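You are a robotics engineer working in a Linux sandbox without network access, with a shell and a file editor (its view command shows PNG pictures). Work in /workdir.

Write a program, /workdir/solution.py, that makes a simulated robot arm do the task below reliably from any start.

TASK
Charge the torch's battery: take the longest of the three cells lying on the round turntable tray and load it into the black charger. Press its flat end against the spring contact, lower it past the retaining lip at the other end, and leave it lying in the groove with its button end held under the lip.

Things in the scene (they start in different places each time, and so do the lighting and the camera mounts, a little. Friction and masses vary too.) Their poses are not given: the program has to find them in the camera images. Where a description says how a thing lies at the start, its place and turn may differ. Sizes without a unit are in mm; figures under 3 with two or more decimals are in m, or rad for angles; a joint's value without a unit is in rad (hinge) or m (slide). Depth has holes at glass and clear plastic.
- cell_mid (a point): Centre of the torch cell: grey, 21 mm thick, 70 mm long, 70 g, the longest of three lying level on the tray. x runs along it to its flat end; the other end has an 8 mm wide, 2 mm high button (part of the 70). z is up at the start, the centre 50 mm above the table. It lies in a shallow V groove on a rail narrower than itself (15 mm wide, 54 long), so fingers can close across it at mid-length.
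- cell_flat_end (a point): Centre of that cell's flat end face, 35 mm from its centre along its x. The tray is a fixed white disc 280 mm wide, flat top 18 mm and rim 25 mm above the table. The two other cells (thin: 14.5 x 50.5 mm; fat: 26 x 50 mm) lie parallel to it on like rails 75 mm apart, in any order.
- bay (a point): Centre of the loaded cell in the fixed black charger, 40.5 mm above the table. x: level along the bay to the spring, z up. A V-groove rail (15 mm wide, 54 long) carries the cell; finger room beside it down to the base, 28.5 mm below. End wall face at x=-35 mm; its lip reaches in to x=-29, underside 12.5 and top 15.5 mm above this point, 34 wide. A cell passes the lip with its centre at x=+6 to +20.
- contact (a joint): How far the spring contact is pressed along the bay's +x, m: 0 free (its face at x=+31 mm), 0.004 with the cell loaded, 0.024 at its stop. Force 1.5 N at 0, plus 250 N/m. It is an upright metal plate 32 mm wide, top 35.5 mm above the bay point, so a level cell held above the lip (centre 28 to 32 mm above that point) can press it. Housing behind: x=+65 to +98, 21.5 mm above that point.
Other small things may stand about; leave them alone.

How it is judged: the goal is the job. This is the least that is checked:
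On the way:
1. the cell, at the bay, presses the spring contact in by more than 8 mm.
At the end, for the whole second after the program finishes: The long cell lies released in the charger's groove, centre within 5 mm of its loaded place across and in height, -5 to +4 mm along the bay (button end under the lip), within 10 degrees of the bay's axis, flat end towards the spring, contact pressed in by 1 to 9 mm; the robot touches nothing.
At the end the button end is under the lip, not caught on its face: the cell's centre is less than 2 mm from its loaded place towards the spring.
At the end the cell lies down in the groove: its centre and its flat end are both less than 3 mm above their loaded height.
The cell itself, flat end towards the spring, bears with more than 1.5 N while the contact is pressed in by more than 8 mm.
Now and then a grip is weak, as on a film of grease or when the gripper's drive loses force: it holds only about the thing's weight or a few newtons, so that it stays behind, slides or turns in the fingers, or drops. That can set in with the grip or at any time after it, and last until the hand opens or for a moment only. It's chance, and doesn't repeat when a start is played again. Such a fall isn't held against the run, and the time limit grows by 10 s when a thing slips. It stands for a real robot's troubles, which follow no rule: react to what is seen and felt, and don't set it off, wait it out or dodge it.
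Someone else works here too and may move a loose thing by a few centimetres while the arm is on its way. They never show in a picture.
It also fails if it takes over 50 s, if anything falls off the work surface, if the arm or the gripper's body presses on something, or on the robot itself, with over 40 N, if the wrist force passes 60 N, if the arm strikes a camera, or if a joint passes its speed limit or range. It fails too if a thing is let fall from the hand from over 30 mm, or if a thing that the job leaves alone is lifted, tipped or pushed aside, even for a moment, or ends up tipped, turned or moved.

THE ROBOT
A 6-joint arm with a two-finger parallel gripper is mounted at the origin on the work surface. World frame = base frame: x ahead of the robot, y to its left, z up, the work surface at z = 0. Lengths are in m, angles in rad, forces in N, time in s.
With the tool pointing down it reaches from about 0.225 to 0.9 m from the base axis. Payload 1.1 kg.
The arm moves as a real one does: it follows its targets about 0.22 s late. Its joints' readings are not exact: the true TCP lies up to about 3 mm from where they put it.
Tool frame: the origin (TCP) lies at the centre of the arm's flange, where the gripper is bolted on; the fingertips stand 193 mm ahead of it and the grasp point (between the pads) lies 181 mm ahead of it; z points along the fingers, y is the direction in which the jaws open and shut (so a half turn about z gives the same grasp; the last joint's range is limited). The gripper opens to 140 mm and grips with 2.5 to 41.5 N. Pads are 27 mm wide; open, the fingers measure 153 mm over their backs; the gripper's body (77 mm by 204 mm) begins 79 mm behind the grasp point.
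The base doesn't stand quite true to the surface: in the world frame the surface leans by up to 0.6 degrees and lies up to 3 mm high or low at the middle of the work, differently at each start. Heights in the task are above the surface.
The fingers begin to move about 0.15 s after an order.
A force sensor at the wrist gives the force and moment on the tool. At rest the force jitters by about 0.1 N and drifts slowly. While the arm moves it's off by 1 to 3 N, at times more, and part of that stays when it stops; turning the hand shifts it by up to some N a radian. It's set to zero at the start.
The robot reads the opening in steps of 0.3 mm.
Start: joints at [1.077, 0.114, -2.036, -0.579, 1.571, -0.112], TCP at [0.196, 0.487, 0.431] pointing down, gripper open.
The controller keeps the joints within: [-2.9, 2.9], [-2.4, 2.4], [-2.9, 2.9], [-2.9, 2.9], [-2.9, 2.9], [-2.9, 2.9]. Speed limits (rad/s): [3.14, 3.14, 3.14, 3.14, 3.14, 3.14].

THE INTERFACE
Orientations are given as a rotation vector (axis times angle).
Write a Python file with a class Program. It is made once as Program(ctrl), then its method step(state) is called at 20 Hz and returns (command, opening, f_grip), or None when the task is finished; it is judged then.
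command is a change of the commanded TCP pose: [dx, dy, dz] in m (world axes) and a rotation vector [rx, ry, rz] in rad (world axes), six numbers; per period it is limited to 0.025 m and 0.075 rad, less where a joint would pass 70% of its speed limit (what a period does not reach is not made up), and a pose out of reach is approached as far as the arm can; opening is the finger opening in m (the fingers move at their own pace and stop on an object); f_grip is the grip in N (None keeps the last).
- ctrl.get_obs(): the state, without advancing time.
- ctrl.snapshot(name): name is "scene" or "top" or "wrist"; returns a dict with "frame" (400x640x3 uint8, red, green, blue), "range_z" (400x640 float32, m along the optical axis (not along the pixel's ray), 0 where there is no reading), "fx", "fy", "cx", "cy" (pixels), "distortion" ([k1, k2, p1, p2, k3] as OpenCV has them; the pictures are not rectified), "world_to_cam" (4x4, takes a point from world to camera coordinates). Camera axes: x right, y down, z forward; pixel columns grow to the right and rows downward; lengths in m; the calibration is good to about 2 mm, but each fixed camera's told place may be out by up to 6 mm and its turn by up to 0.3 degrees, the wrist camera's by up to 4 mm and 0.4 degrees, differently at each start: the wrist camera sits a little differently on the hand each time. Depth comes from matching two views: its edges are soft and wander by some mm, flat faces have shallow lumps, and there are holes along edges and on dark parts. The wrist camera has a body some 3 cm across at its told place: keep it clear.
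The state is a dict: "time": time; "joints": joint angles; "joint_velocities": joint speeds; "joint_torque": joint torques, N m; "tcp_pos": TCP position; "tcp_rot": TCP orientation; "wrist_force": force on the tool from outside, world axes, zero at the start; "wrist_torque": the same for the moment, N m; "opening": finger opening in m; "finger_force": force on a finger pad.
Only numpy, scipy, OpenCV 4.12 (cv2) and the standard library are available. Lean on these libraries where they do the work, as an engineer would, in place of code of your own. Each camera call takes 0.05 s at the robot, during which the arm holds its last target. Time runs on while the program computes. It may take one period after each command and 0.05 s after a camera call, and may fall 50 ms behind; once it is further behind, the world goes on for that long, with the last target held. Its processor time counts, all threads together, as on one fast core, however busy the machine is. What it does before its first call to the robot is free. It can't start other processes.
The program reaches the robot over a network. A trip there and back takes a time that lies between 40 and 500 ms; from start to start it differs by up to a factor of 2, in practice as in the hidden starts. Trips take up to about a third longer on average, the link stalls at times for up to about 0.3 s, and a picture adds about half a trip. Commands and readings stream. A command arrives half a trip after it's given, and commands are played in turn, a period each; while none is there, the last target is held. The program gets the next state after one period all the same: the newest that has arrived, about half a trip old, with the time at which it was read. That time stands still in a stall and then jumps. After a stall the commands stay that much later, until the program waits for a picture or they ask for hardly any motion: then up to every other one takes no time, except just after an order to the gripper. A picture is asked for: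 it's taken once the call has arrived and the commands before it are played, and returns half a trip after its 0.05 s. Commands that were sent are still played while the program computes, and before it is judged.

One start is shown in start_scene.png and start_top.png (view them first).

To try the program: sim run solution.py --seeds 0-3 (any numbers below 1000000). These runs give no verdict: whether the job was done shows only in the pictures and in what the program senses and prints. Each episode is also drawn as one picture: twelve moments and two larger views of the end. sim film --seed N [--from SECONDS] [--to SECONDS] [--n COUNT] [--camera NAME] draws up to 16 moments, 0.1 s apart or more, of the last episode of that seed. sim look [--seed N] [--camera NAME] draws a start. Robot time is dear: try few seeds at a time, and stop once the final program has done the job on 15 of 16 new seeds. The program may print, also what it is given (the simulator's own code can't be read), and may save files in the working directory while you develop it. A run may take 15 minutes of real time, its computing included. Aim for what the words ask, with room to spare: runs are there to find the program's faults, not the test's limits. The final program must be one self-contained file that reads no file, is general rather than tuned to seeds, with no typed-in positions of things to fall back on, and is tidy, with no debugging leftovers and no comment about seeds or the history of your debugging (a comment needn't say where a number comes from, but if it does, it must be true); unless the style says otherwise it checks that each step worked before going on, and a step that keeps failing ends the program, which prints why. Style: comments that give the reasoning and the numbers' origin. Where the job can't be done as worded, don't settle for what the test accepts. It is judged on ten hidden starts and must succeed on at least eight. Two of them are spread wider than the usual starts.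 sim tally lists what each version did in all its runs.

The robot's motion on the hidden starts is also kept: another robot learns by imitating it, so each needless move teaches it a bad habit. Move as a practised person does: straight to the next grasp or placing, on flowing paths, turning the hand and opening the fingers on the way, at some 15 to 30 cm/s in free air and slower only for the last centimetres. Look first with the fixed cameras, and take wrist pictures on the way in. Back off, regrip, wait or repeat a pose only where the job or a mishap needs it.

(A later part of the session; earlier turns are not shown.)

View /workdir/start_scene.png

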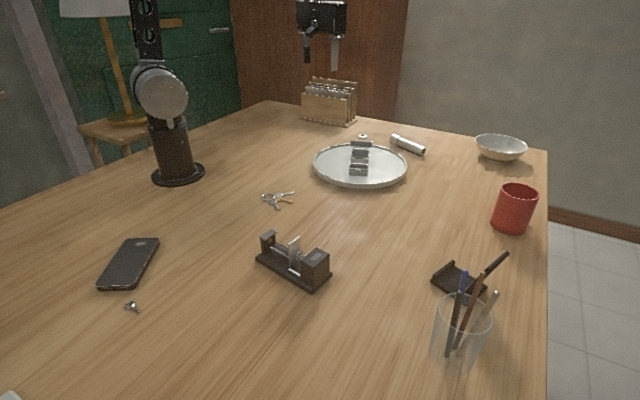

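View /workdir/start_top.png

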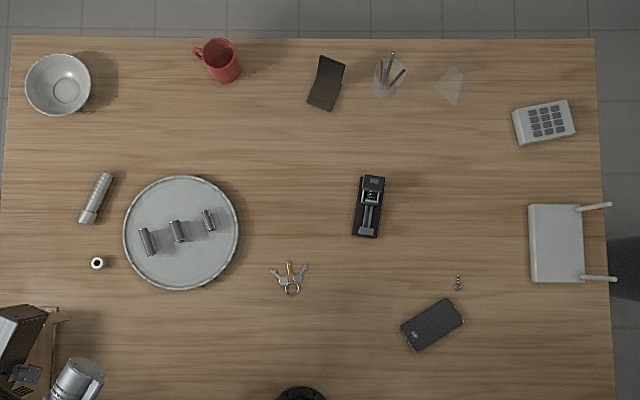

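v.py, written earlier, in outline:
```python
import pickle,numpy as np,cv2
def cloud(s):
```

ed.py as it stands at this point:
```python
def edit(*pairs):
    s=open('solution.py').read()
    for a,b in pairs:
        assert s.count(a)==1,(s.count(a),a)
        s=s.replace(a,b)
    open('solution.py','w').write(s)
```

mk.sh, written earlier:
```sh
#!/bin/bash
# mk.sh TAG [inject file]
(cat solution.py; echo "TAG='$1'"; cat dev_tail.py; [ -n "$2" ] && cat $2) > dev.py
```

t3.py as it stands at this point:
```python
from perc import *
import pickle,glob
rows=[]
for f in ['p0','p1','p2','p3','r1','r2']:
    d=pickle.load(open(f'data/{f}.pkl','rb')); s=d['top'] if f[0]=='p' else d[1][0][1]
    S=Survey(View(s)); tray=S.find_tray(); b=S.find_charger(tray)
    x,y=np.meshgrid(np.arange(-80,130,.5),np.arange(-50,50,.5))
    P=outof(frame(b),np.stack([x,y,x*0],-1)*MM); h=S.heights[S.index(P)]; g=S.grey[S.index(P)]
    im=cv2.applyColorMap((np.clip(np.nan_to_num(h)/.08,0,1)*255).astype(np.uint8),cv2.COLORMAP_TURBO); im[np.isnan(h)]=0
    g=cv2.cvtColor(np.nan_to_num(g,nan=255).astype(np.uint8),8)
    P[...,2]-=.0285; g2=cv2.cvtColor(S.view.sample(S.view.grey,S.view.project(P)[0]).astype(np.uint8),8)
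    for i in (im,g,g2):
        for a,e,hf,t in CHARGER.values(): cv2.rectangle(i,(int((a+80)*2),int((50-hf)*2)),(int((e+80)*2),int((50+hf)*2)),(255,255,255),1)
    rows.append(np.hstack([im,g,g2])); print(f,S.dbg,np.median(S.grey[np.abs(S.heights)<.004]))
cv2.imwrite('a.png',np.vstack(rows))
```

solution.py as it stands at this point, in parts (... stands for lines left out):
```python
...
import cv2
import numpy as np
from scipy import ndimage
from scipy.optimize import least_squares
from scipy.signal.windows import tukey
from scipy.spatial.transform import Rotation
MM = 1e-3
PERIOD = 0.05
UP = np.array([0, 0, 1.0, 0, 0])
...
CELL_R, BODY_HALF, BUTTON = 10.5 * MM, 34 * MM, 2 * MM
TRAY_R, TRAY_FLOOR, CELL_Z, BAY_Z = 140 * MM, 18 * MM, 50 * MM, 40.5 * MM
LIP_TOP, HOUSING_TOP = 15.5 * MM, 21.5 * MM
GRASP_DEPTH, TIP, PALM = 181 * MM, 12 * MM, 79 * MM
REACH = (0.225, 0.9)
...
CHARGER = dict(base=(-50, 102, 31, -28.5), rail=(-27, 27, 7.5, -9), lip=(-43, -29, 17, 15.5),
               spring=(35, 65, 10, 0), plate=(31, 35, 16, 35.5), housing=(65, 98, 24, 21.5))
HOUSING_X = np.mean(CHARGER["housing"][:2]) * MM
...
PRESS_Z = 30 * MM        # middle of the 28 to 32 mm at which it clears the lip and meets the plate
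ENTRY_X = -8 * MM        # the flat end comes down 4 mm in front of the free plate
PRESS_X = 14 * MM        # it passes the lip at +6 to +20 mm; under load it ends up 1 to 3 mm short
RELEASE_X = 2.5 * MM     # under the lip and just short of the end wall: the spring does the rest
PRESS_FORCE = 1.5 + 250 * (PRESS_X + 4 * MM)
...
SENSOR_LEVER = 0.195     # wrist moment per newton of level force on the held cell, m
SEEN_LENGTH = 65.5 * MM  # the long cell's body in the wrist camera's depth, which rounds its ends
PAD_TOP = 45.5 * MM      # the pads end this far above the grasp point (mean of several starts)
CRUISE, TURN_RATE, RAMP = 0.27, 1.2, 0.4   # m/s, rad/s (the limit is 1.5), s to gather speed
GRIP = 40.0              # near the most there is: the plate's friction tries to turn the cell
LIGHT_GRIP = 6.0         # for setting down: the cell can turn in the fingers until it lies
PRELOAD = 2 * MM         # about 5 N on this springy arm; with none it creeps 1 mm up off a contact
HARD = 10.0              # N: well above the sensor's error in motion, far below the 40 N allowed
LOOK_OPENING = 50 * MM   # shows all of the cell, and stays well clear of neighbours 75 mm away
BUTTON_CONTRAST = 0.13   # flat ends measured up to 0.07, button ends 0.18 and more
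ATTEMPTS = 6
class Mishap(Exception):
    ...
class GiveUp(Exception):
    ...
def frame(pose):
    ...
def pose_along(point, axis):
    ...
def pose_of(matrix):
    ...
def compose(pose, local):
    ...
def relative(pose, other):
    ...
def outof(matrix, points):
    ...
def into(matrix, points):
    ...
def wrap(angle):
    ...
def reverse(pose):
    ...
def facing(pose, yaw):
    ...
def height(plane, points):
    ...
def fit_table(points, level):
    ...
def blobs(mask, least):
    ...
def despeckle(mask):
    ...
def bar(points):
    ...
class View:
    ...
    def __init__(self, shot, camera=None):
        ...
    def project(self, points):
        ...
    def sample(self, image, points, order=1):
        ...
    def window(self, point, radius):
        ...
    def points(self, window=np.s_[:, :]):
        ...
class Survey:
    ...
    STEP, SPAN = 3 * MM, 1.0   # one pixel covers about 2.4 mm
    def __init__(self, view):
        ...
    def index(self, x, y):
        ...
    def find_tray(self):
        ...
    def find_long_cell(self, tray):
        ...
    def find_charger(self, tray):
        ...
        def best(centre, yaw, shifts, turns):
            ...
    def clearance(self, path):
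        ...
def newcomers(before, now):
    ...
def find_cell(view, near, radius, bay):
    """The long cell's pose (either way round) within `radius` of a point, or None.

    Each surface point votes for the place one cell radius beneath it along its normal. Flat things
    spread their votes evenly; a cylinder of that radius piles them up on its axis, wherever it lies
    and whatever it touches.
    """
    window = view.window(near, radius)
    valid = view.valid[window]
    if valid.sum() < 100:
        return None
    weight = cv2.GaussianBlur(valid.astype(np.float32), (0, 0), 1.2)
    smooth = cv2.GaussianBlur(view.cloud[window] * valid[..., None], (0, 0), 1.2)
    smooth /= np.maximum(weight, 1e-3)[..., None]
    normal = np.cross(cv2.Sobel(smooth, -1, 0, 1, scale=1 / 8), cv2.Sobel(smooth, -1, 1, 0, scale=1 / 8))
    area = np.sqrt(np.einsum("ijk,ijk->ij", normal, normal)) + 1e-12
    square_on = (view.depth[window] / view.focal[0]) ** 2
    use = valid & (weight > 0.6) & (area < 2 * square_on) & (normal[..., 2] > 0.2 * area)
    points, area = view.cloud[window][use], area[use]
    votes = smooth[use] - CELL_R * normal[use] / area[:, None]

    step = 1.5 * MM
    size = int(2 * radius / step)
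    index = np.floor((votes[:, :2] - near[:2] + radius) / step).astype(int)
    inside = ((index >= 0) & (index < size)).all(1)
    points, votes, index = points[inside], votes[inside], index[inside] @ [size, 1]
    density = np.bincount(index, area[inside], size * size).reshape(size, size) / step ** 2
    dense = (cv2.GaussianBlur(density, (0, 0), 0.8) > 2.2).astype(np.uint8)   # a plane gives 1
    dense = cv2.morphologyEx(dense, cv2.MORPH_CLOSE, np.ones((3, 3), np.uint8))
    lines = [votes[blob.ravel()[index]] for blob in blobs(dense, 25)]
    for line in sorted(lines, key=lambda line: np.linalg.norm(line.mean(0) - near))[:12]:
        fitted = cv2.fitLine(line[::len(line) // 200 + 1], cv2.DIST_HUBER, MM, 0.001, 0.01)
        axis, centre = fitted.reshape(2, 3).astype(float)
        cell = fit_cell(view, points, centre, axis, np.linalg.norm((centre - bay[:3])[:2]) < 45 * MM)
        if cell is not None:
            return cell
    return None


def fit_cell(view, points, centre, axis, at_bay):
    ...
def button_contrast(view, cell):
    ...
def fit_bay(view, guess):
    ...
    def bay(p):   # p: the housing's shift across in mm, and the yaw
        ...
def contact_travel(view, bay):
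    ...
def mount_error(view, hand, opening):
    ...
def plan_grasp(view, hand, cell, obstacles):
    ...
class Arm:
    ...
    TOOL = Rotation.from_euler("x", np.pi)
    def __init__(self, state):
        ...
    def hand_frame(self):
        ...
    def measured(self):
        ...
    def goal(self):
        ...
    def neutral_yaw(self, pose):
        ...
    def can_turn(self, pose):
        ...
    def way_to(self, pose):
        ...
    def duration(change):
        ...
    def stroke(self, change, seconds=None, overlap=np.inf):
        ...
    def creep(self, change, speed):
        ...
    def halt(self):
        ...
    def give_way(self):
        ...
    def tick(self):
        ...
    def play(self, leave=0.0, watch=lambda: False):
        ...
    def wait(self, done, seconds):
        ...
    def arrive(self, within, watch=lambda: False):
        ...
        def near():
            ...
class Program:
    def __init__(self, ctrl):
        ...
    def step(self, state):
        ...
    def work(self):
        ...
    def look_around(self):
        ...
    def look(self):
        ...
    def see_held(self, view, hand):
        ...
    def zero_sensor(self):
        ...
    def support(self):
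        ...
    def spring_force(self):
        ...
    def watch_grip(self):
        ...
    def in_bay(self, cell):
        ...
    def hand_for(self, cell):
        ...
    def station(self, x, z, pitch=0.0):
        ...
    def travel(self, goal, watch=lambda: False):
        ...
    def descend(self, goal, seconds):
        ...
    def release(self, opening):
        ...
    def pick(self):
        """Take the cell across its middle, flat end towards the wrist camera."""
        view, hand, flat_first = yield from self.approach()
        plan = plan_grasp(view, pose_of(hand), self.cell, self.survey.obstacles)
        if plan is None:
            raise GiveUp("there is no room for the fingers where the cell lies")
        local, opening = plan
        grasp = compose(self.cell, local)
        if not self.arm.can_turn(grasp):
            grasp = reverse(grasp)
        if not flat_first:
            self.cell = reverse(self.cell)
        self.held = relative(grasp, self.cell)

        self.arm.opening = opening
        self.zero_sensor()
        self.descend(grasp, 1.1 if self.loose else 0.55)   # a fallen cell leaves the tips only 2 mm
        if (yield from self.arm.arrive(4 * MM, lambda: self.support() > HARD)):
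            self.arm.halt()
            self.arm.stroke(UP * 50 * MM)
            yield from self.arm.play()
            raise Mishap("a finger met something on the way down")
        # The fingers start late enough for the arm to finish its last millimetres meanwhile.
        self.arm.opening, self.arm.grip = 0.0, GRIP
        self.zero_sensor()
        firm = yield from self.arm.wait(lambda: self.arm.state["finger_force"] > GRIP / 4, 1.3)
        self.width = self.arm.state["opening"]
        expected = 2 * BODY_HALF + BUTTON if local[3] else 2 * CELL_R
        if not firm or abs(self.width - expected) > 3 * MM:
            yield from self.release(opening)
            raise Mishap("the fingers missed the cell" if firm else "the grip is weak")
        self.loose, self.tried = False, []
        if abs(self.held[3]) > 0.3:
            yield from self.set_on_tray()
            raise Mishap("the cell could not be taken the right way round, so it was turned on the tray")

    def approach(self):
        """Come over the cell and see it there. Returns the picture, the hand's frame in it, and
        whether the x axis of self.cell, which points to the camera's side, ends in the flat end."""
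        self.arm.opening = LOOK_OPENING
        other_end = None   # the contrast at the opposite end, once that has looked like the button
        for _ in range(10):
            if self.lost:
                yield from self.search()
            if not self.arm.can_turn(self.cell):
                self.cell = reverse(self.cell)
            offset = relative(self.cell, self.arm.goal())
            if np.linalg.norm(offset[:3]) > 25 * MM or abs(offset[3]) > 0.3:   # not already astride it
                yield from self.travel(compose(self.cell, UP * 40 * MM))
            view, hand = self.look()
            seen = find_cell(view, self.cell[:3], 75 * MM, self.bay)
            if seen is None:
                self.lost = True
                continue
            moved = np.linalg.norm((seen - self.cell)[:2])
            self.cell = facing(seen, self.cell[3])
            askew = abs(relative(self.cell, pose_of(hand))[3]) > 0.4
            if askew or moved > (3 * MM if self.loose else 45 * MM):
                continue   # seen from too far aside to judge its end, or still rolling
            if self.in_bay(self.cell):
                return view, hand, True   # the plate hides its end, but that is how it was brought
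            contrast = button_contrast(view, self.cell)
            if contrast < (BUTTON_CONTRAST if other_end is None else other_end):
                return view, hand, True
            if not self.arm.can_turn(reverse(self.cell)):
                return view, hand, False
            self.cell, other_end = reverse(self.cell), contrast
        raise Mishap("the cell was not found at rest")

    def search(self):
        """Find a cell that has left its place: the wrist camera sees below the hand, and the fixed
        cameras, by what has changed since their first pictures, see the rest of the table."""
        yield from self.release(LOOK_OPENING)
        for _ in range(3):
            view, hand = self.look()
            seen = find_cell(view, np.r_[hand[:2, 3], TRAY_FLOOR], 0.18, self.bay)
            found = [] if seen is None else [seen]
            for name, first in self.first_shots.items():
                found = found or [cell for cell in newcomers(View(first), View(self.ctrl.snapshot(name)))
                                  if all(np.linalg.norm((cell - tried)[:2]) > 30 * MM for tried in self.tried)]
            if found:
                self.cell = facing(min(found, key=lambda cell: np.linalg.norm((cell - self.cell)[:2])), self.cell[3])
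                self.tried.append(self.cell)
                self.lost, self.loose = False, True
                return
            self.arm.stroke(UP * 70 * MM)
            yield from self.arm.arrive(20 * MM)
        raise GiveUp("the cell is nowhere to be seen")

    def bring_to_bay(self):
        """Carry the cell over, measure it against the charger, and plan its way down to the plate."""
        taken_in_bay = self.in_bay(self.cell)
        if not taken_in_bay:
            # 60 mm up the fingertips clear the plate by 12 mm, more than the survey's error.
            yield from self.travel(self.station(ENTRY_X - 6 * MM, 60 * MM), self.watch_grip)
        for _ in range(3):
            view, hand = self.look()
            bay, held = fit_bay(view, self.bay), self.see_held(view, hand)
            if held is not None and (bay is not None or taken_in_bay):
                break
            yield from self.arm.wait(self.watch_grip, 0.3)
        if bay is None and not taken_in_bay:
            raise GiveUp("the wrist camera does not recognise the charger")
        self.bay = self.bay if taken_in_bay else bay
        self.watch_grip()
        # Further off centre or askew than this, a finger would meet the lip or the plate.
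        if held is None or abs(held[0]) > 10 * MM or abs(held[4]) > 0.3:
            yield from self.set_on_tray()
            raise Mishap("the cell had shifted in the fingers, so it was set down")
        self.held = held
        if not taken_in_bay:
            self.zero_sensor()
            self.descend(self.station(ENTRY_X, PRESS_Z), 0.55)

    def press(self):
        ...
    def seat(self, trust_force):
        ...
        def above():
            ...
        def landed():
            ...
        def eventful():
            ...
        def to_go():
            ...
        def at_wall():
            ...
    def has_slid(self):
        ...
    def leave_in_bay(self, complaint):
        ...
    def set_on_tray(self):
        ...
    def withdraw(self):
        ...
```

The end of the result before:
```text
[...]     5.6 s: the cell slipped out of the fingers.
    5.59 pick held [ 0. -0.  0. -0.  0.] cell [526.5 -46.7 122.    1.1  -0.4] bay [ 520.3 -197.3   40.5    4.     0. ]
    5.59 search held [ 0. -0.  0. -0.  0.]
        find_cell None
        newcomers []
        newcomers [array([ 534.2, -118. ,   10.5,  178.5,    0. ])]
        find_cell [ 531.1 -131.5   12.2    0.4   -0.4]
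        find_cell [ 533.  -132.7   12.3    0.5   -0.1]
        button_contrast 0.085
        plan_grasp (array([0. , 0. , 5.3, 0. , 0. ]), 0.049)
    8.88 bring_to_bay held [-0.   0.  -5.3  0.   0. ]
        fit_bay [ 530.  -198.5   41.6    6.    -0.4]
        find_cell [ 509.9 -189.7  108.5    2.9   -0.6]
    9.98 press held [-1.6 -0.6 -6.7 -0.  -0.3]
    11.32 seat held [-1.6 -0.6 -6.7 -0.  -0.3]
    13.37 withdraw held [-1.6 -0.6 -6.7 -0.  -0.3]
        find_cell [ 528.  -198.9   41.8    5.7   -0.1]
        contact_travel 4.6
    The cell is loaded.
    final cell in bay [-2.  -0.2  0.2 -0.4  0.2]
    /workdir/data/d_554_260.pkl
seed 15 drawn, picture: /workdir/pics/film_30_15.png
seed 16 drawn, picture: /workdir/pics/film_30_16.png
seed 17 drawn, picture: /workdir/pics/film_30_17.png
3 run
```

```bash
cd /workdir; cat > t8.py <<'E'
from solution import *
import pickle,glob,sys
def patch(view,cell):
    m=frame(cell); end,side=outof(m,np.array([BODY_HALF,0,0])),m[:3,1]; sight=view.camera[:3,3]-end; sight/=np.linalg.norm(sight); up=np.cross(sight,side)
    a,b=np.meshgrid(np.arange(-14,14.1,.2),np.arange(-9,9.1,.2))
    return np.nan_to_num(view.sample(view.grey,end+(a[...,None]*side+b[...,None]*up)*MM,3)),np.degrees(np.arcsin(sight@m[:3,0])),np.degrees(np.arcsin(sight@side))
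D=[]
for f in sorted(glob.glob('data/*_*.pkl')):
    log,pics,notes=pickle.load(open(f,'rb')); b=log[-1][4]
    for i,p in enumerate(pics):
        if p[0]=='wrist' and p[3]=='pick':
            v=View(p[1]); l=log[min(p[2],len(log)-1)]; c=find_cell(v,np.r_[l[1][:2],.03],.075,b)
            if c is not None and np.linalg.norm((c-b)[:2])>.03: D.append((f[5:12],p[1],facing(c,l[1][3]),0))
for f in ('r1','r2'):
    log,pics,o=pickle.load(open(f'data/{f}.pkl','rb'))
    for t,s,st,n in pics[3:]:
        c=find_cell(View(s),np.r_[o['cell'][0],.05],.075,np.zeros(5)); D.append((f+t,s,facing(c,np.arctan2(*o['cell'][1][::-1])+np.pi),1))
ims=[]
for n,s,c,lab in D:
    v=View(s); p,t1,t2=patch(v,c); im=cv2.cvtColor(np.clip(p*1.4,0,255).astype(np.uint8),8); im=np.vstack([im,np.zeros((28,im.shape[1],3),np.uint8)])
    cv2.putText(im,n,(0,101),0,.4,(255,255,255)); cv2.putText(im,'%.2f %d %d'%(button_contrast(v,c),t1,t2),(0,115),0,.45,(0,255,255)); ims.append(im)
ims+=[ims[0]*0]*(-len(ims)%12)
cv2.imwrite('a.png',np.vstack([np.hstack(ims[i:i+12]) for i in range(0,len(ims),12)]))
pickle.dump(D,open('data/ends.pk','wb'))
E
python3 t8.py
python3 - <<'E'
import pickle,cv2,numpy as np
from v import hm
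r=[]
for f in ('d_527_-295','d_566_181','d_554_260'):
    log,pics,notes=pickle.load(open(f'data/{f}.pkl','rb')); s=[p[1] for p in pics if p[0]=='wrist' and p[3]=='search'][0]
    r.append(np.vstack([s['frame'][...,::-1],hm(s,0,.06)]))
cv2.imwrite('b.png',np.hstack(r))
E
```

View /workdir/a.png

View /workdir/b.png

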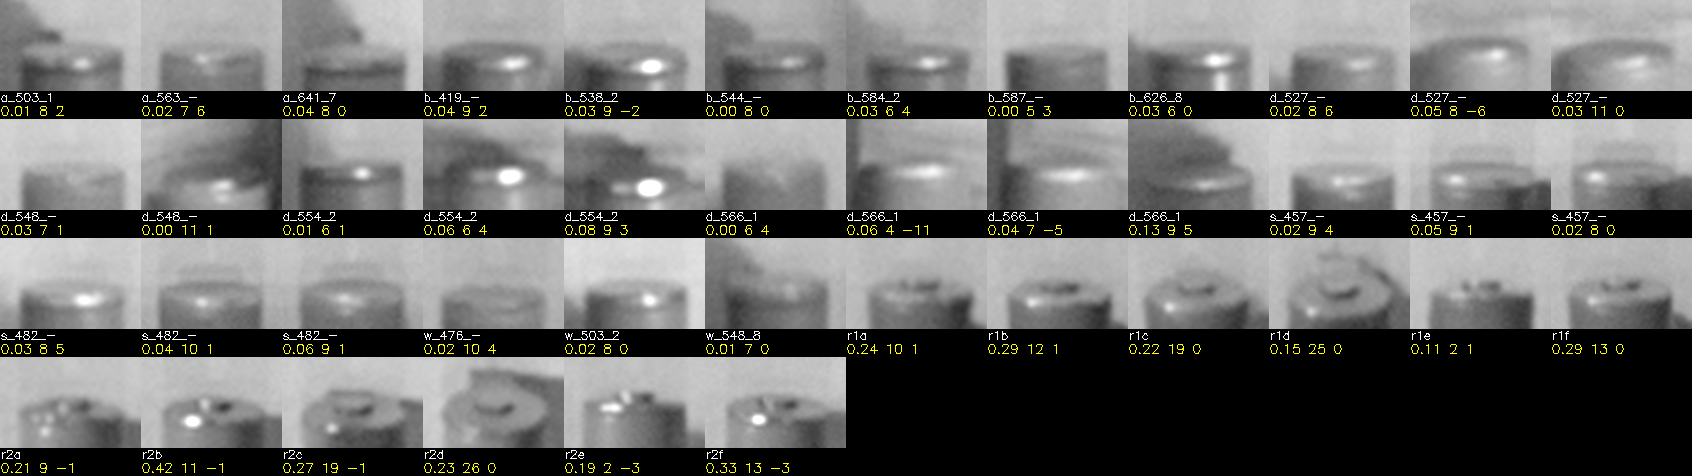

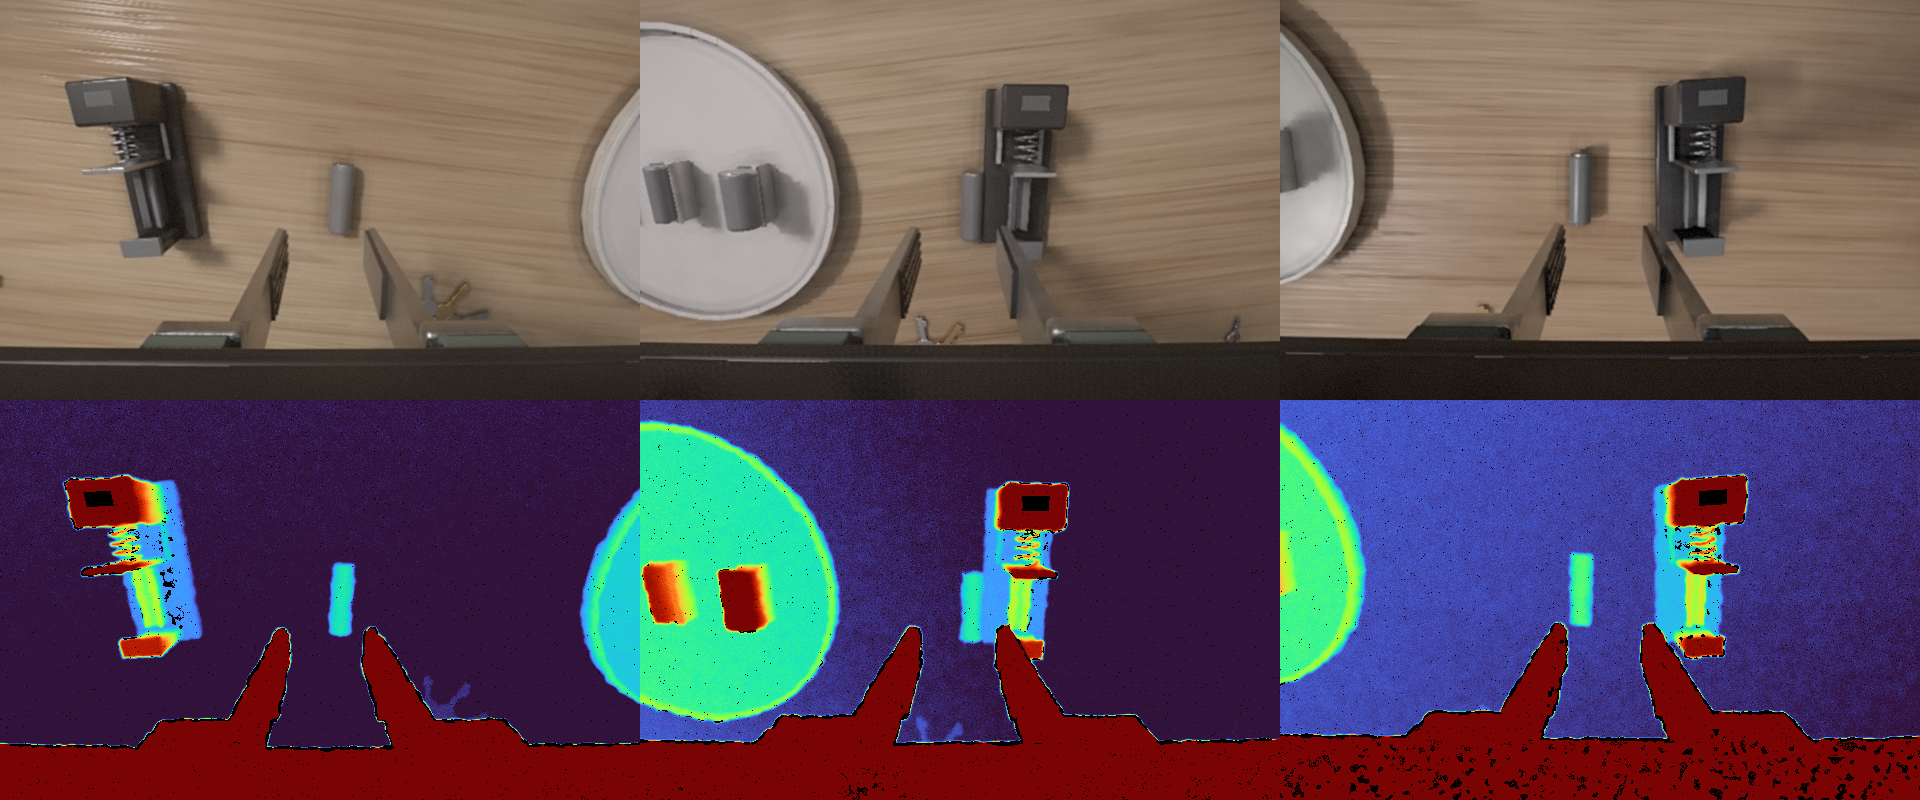

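```bash
cd /workdir; python3 - <<'E'
from ed import edit
edit(
("    use = valid & (weight > 0.6) & (area < 2 * square_on) & (normal[..., 2] > 0.2 * area)\n",
 "    use = valid & (weight > 0.6) & (area < 2 * square_on) & (normal[..., 2] > 0.2 * area)\n    use &= smooth[..., 2] < near[2] + 50 * MM   # higher up is the gripper\n"),
("np.r_[hand[:2, 3], TRAY_FLOOR], 0.18","np.r_[hand[:2, 3], BAY_Z], 0.18"),
('''                yield from self.travel(compose(self.cell, UP * 40 * MM))
''','''                # A loose cell may have turned over, so its end face is looked at from further out.
                ahead = 45 * MM if self.loose and not self.in_bay(self.cell) else 0
                yield from self.travel(compose(self.cell, [ahead, 0, 40 * MM, 0, 0]))
'''),
)
E
cat > i_lay.py <<'E'
_work=_P.work
def work(s):
    s.look_around(); s.look_around=lambda:None
    yield from s.pick()
    side=np.sign(s.bay[1]-s.tray[1]); xy=np.array([0.50,s.bay[1]+side*0.14]); 
    place=np.r_[xy,.0105,0,0]; place[3]=s.arm.neutral_yaw(place)+YAW
    yield from s.travel(place+UP*.06)
    v,h=s.look(); place[2]=fit_table(v.points(v.window(place[:3],.06)),0)@np.r_[xy,1]+.0145
    s.descend(place,1.0); yield from s.arm.arrive(.001); yield from s.release(.05)
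    s.arm.stroke(UP*.06); yield from s.arm.play()
    s.phase='ends'
    for c in (place,reverse(place)):
        if not s.arm.can_turn(c): continue
        for ahead in (.045,.07):
            yield from s.travel(compose(c,[ahead,0,.045,0,0])); yield from s.arm.arrive(.01); s.phase='flat' if c is place else 'button'; s.look()
    s.cell=reverse(place); s.loose=True; s.phase=''
    yield from _work(s)
Program.work=work
E
(cat i_lay.py; echo YAW=1.57) > i.py; ./mk.sh e i.py; sim run dev.py --seeds 19-21 | grep -v mount
```

```text
seed 19: ran (27.39 s)
  peaks (forces smoothed over 0.04 s; joint_speed as a share of its limit): {'wrist_N': 11.28, 'joint_speed': 0.45}
  printed:
    0.00 pick held None cell [ 554.7 -254.8   50.   -16.9   -0. ] bay [536.  152.4  40.5   2.    0. ]
        find_cell [ 551.5 -260.5   50.1  -18.6   -0.4]
        button_contrast 0.021
        plan_grasp (array([0., 0., 0., 0., 0.]), 0.049)
    17.14 pick held [0. 0. 0. 0. 0.] cell [500.  292.4  17.  -65.5  -0. ] bay [536.  152.4  40.5   2.    0. ]
        find_cell [500.3 290.4  12.8 113.6  -0.4]
        button_contrast 0.09
        plan_grasp (array([0. , 0. , 4.8, 0. , 0. ]), 0.049)
    19.73 bring_to_bay held [ 0.   0.  -4.8 -0.  -0. ]
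        fit_bay [529.6 146.2  42.3   2.8  -0.6]
        find_cell [521.6 159.5 122.4  -1.5  -0.8]
    21.52 press held [-1.  -0.5 -5.6 -0.  -0.5]
    22.89 seat held [-1.  -0.5 -5.6 -0.  -0.5]
    24.94 withdraw held [-1.  -0.5 -5.6 -0.  -0.5]
        find_cell [528.9 146.1  42.4   2.   -0.5]
        contact_travel 5.3
    The cell is loaded.
    final cell in bay [-0.7 -0.1  0.  -0.8  0.1]
    /workdir/data/e_581_-183.pkl
seed 20: ran (27.57 s)
  peaks (forces smoothed over 0.04 s; joint_speed as a share of its limit): {'wrist_N': 11.67, 'joint_speed': 0.43}
  printed:
    0.00 pick held None cell [ 481.4 -339.3   50.   -22.9   -0. ] bay [476.  203.5  40.5  21.    0. ]
        find_cell [ 483.3 -333.3   53.4  -22.3   -0.5]
        button_contrast 0.022
        plan_grasp (array([0., 0., 0., 0., 0.]), 0.049)
    17.36 pick held [ 0.  0.  0.  0. -0.] cell [500.  343.5  13.4 -61.1  -0. ] bay [476.  203.5  40.5  21.    0. ]
        find_cell [499.4 342.9  10.  119.3   0.2]
        button_contrast 0.108
        plan_grasp (array([0. , 0. , 4.7, 0. , 0. ]), 0.049)
    20.01 bring_to_bay held [ 0.   0.  -4.7 -0.   0. ]
        fit_bay [476.5 209.8  40.2  23.4  -0.1]
        find_cell [466.2 205.4 122.7  17.9  -0.3]
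    22.01 press held [ 0.2 -0.3 -6.1  0.   0.1]
    23.33 seat held [ 0.2 -0.3 -6.1  0.   0.1]
    25.23 withdraw held [ 0.2 -0.3 -6.1  0.   0.1]
        find_cell [476.1 209.3  40.5  23.6   0.1]
        contact_travel 5.0
    The cell is loaded.
    final cell in bay [-0.5 -0.3  0.3  0.3  0.2]
    /workdir/data/e_482_-339.pkl
seed 21: ran (29.77 s)
  peaks (forces smoothed over 0.04 s; joint_speed as a share of its limit): {'wrist_N': 12.65, 'joint_speed': 0.46}
  printed:
    0.00 pick held None cell [627.  198.5  50.  -36.3  -0. ] bay [ 572.5 -194.5   40.5  -19.     0. ]
        find_cell [624.1 191.4  51.  -35.6   0.3]
        button_contrast 0.0
        plan_grasp (array([0., 0., 0., 0., 0.]), 0.049)
    15.07 pick held [ 0.  0. -0. -0. -0.] cell [ 500.  -334.5   18.6 -129.4   -0. ] bay [ 572.5 -194.5   40.5  -19.     0. ]
        find_cell [ 496.4 -336.8   14.9   50.6    0.2]
        find_cell [ 496.4 -336.8   14.9   48.9    1.1]
        button_contrast 0.229
        find_cell [ 501.9 -334.9   14.6   49.8    0.2]
        find_cell [ 501.8 -334.6   14.5   51.3    0.7]
        button_contrast 0.088
        plan_grasp (array([0. , 0. , 4.7, 0. , 0. ]), 0.049)
    21.50 bring_to_bay held [-0.   0.  -4.7 -0.  -0. ]
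        fit_bay [ 568.  -199.5   43.6  -15.9    0.2]
        find_cell [ 556.5 -198.6  122.6  -16.3   -0.9]
    23.25 press held [-0.6 -0.6 -4.5 -0.  -0.8]
    24.66 seat held [-0.6 -0.6 -4.5 -0.  -0.8]
    27.32 withdraw held [-0.6 -0.6 -4.5 -0.  -0.8]
        find_cell [ 567.  -198.6   43.7  -17.1    0.3]
        contact_travel 5.1
    The cell is loaded.
    final cell in bay [-1.3  0.6  0.2 -1.1  0. ]
    /workdir/data/e_673_260.pkl
seed 19 drawn, picture: /workdir/pics/film_33_19.png
seed 20 drawn, picture: /workdir/pics/film_33_20.png
seed 21 drawn, picture: /workdir/pics/film_33_21.png
3 run
```

```bash
cd /workdir; cat > t9.py <<'E'
from solution import *
import pickle,glob,sys
def patch(view,cell):
    m=frame(cell); end,side=outof(m,np.array([BODY_HALF,0,0])),m[:3,1]; sight=view.camera[:3,3]-end; sight/=np.linalg.norm(sight); up=np.cross(sight,side)
    a,b=np.meshgrid(np.arange(-14,14.1,.15),np.arange(-9,9.1,.15))
    return np.nan_to_num(view.sample(view.grey,end+(a[...,None]*side+b[...,None]*up)*MM,3)),np.degrees(np.arcsin(sight@m[:3,0])),np.degrees(np.arcsin(sight@side))
if __name__=='__main__':
  D=[]
  for f in sorted(glob.glob('data/e_*.pkl')):
    log,pics,notes=pickle.load(open(f,'rb')); b=log[-1][4]
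    for i,p in enumerate(pics):
        if p[0]=='wrist' and i>4 and p[3] in('pick','flat','button','bring_to_bay'):
            v=View(p[1]); l=log[min(p[2],len(log)-1)]; c=find_cell(v,np.r_[l[1][:2],.03] if p[3][0:2]!='br' else l[2][:3],.11,b)
            if c is not None: D.append((f[7:10]+p[3],p[1],facing(c,l[1][3]),0))
  ims=[]
  for n,s,c,lab in D:
    v=View(s); p,t1,t2=patch(v,c); im=cv2.cvtColor(np.clip((p-np.median(p))*2.5+128,0,255).astype(np.uint8),8); im=np.vstack([im,np.zeros((28,im.shape[1],3),np.uint8)])
    cv2.putText(im,n,(0,131),0,.4,(255,255,255)); cv2.putText(im,'%.2f %d %d'%(button_contrast(v,c),t1,t2),(0,145),0,.45,(0,255,255)); ims.append(im)
  ims+=[ims[0]*0]*(-len(ims)%6)
  cv2.imwrite('a.png',np.vstack([np.hstack(ims[i:i+6]) for i in range(0,len(ims),6)]))
  pickle.dump(D,open('data/ends2.pk','wb'))
E
python3 t9.py
```

View /workdir/a.png

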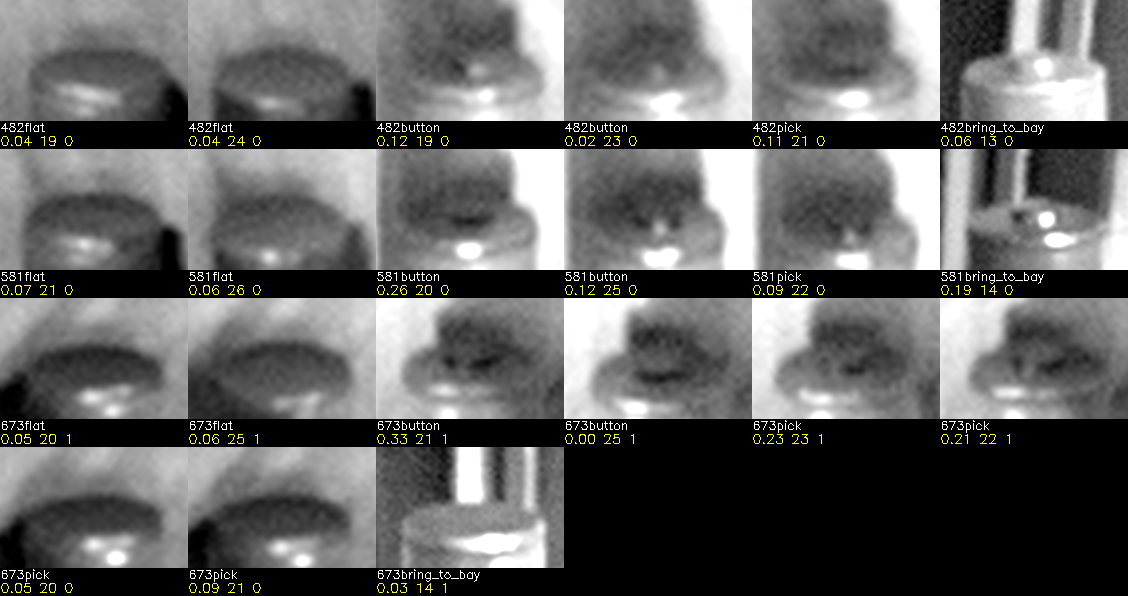

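```bash
cd /workdir; cat > t10.py <<'E'
from t9 import *
D=pickle.load(open('data/ends2.pk','rb'))+pickle.load(open('data/ends.pk','rb'))[10:21]
ims=[]
for n,s,c,lab in D:
    v=View(s); ch=[]
    for k in range(3):
        s2=dict(s); s2['frame']=np.repeat(s['frame'][...,k:k+1],3,2); ch.append(patch(View(s2),c)[0])
    r,g,b=ch; im=np.clip(np.dstack([b,g,r])*(120/np.median(g)),0,255).astype(np.uint8)
    q=(r-b)/(r+b+10); im2=cv2.cvtColor(np.clip(q*700+30,0,255).astype(np.uint8),8)
    im=np.vstack([im,im2]); cv2.putText(im,n,(0,12),0,.4,(0,255,255)); ims.append(im)
ims+=[ims[0]*0]*(-len(ims)%9)
cv2.imwrite('a.png',np.vstack([np.hstack(ims[i:i+9]) for i in range(0,len(ims),9)]))
E
python3 t10.py
```

View /workdir/a.png

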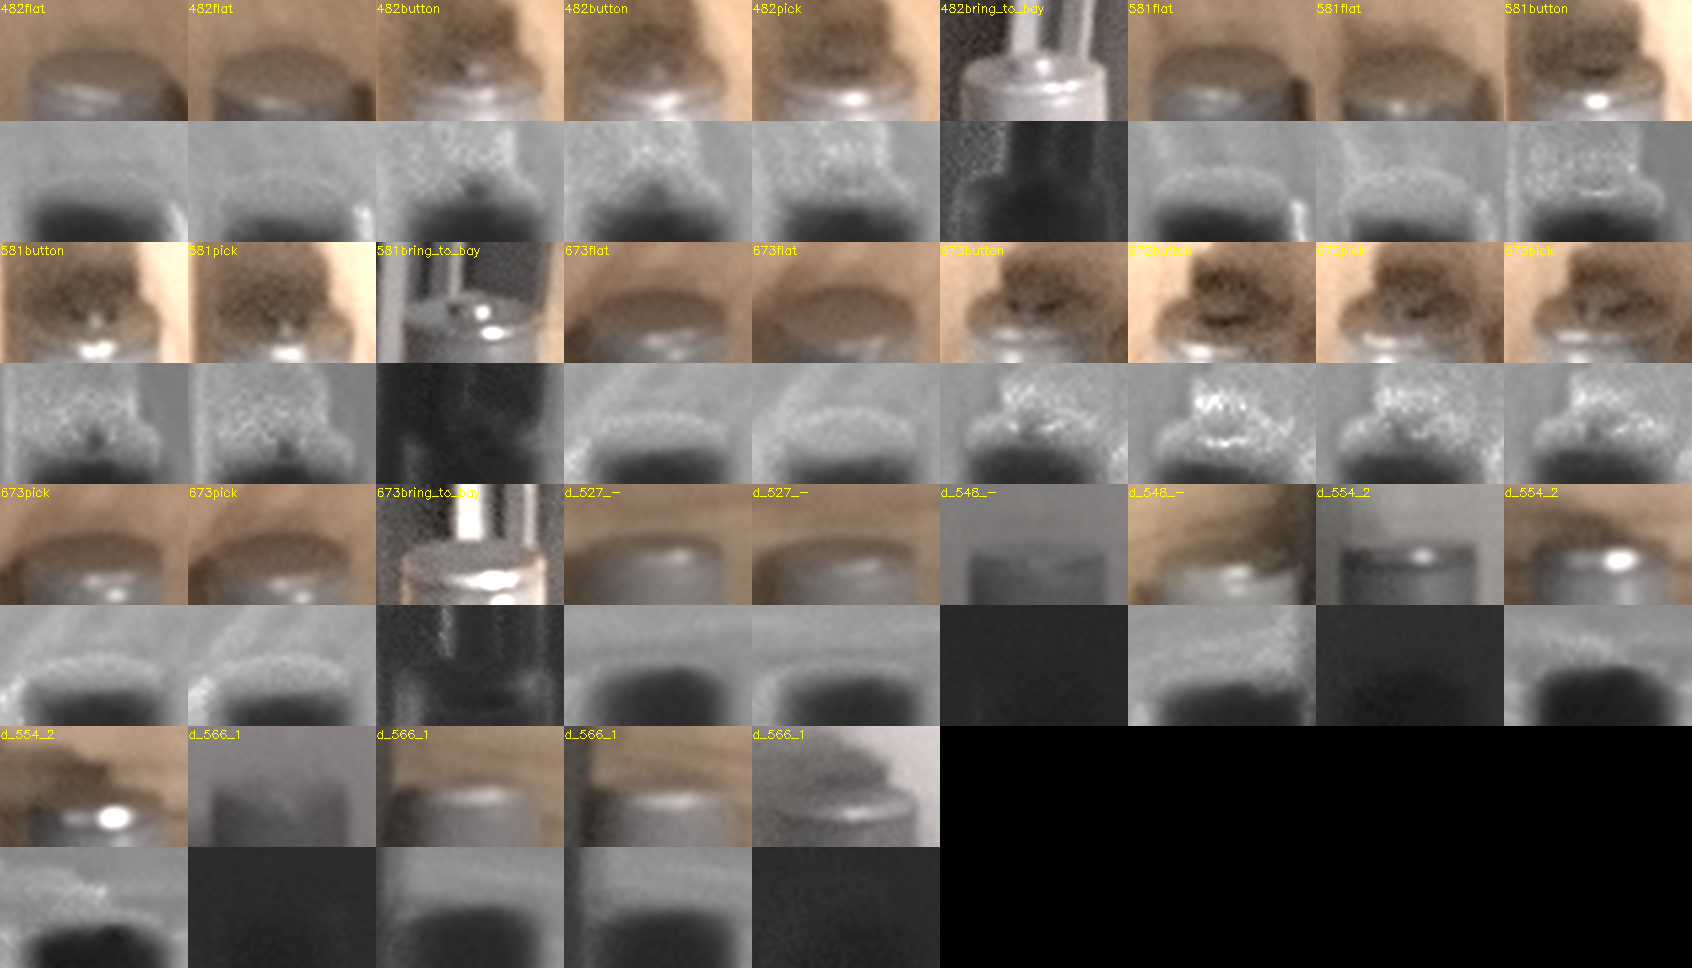

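```bash
cd /workdir; cat > i_rev.py <<'E'
BUTTON_CONTRAST=9
def work(s):
    s.look_around(); s.cell=reverse(s.cell)
    yield from s.pick()
    s.held=np.zeros(5); s.phase='hand'
    mid=(s.arm.pose+s.bay)/2; mid[2]=.1; mid[4]=0; mid[3]=s.bay[3]+1.0*np.sign(s.arm.pose[3]); mid[:2]=(s.tray[:2]+(s.bay-np.r_[s.tray,0,0])[:2]*.7)
    yield from s.travel(mid); s.look()
    mid[3]=s.bay[3]; yield from s.travel(mid); s.look()
    yield from s.travel(s.station(-.014,.06)); s.look()
Program.work=work
E
./mk.sh v i_rev.py; sim run dev.py --seeds 0,2,5,9,14 | grep -E "seed .*ran|stopped|button|Giv"
cat > t11.py <<'E'
from t9 import *
D=[]
for f in sorted(glob.glob('data/*_*.pkl')):
    log,pics,notes=pickle.load(open(f,'rb')); b=log[-1][4]
    A=Arm(log[0][0]); X=np.linalg.inv(A.hand_frame())@View(pics[2][1]).camera
    for i,p in enumerate(pics):
        if p[0]=='wrist' and (p[3] in('hand','bring_to_bay','set_on_tray') or f[5]=='v' and p[3]=='pick'):
            v=View(p[1]); H=pose_of(v.camera@np.linalg.inv(X)); c=find_cell(v,H[:3]-[0,0,.05*(p[3]=='pick')],.06,np.zeros(5))
            if c is not None and c[2]>.045+.03*(p[3]!='pick') and abs(wrap(facing(c,H[3])[3]-H[3]))<.5: D.append((f[5:10]+p[3][:4],p[1],facing(c,H[3]),f[5]=='v' or f[5:10] in('e_482','e_581')))
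for f in range(3):
    log,pics,o=pickle.load(open(f'data/q{f}.pkl','rb')); A=Arm(log[0][0]); X=np.linalg.inv(A.hand_frame())@View(pics[2][1]).camera
    for t,s,st,n in pics:
        if t in('lifted','bmove','b140','b100'):
            v=View(s); H=pose_of(v.camera@np.linalg.inv(X)); D.append((t,s,facing(find_cell(v,H[:3],.06,np.zeros(5)),H[3]),False))
D.sort(key=lambda d:d[3]); pickle.dump(D,open('data/ends3.pk','wb'))
E
python3 t11.py
cat > t12.py <<'E'
from t9 import *
def spots(view,cell,lo=-1.0,hi=2.0,w=3):
    matrix = frame(cell)
    end, side = outof(matrix, np.array([BODY_HALF, 0, 0])), matrix[:3, 1]
    sight = view.camera[:3, 3] - end
    up = np.cross(sight / np.linalg.norm(sight), side)
    a, b = np.meshgrid(np.arange(-10, 10.1, 0.5), np.arange(-6, 6.1, 0.5))
    patch = view.sample(view.grey, end + (a[..., None] * side + b[..., None] * up) * MM)
    patch = np.log(cv2.blur(np.nan_to_num(patch), (3, 1))+10); out=[]
    for p in (patch,-patch):
        wall = np.min([ndimage.maximum_filter1d(p, 2 * reach + 1, axis, origin=way * reach) for axis, reach in ((0, 2), (1, 5)) for way in (-1, 1)], axis=0)
        out.append((wall-p)[(np.abs(a)<=w)&(-b>=lo)&(-b<=hi)].max())
    return out
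if __name__=='__main__':
  D=pickle.load(open('data/ends3.pk','rb')); ims=[]
  for n,s,c,lab in D:
    v=View(s); p,t1,t2=patch(v,c); p=cv2.resize(p,None,fx=.8,fy=.8); im=cv2.cvtColor(np.clip(p*1.5,0,255).astype(np.uint8),8); im=np.vstack([im,np.zeros((28,im.shape[1],3),np.uint8)])
    cv2.putText(im,n,(0,107),0,.4,(0,0,255) if lab else (255,255,255)); cv2.putText(im,'%.2f | %.2f %.2f'%(button_contrast(v,c),*spots(v,c)),(0,121),0,.45,(0,255,255)); ims.append(im)
  ims+=[ims[0]*0]*(-len(ims)%11)
  cv2.imwrite('a.png',np.vstack([np.hstack(ims[i:i+11]) for i in range(0,len(ims),11)]))
E
python3 t12.py
```

View /workdir/a.png

```text
seed 0: ran (9.92 s)
        button_contrast 0.244
seed 2: ran (9.9 s)
        button_contrast 0.19
seed 5: ran (11.94 s)
        button_contrast 0.0
seed 9: ran (11.42 s)
        button_contrast 0.254
seed 14: ran (12.42 s)
        button_contrast 0.315
```

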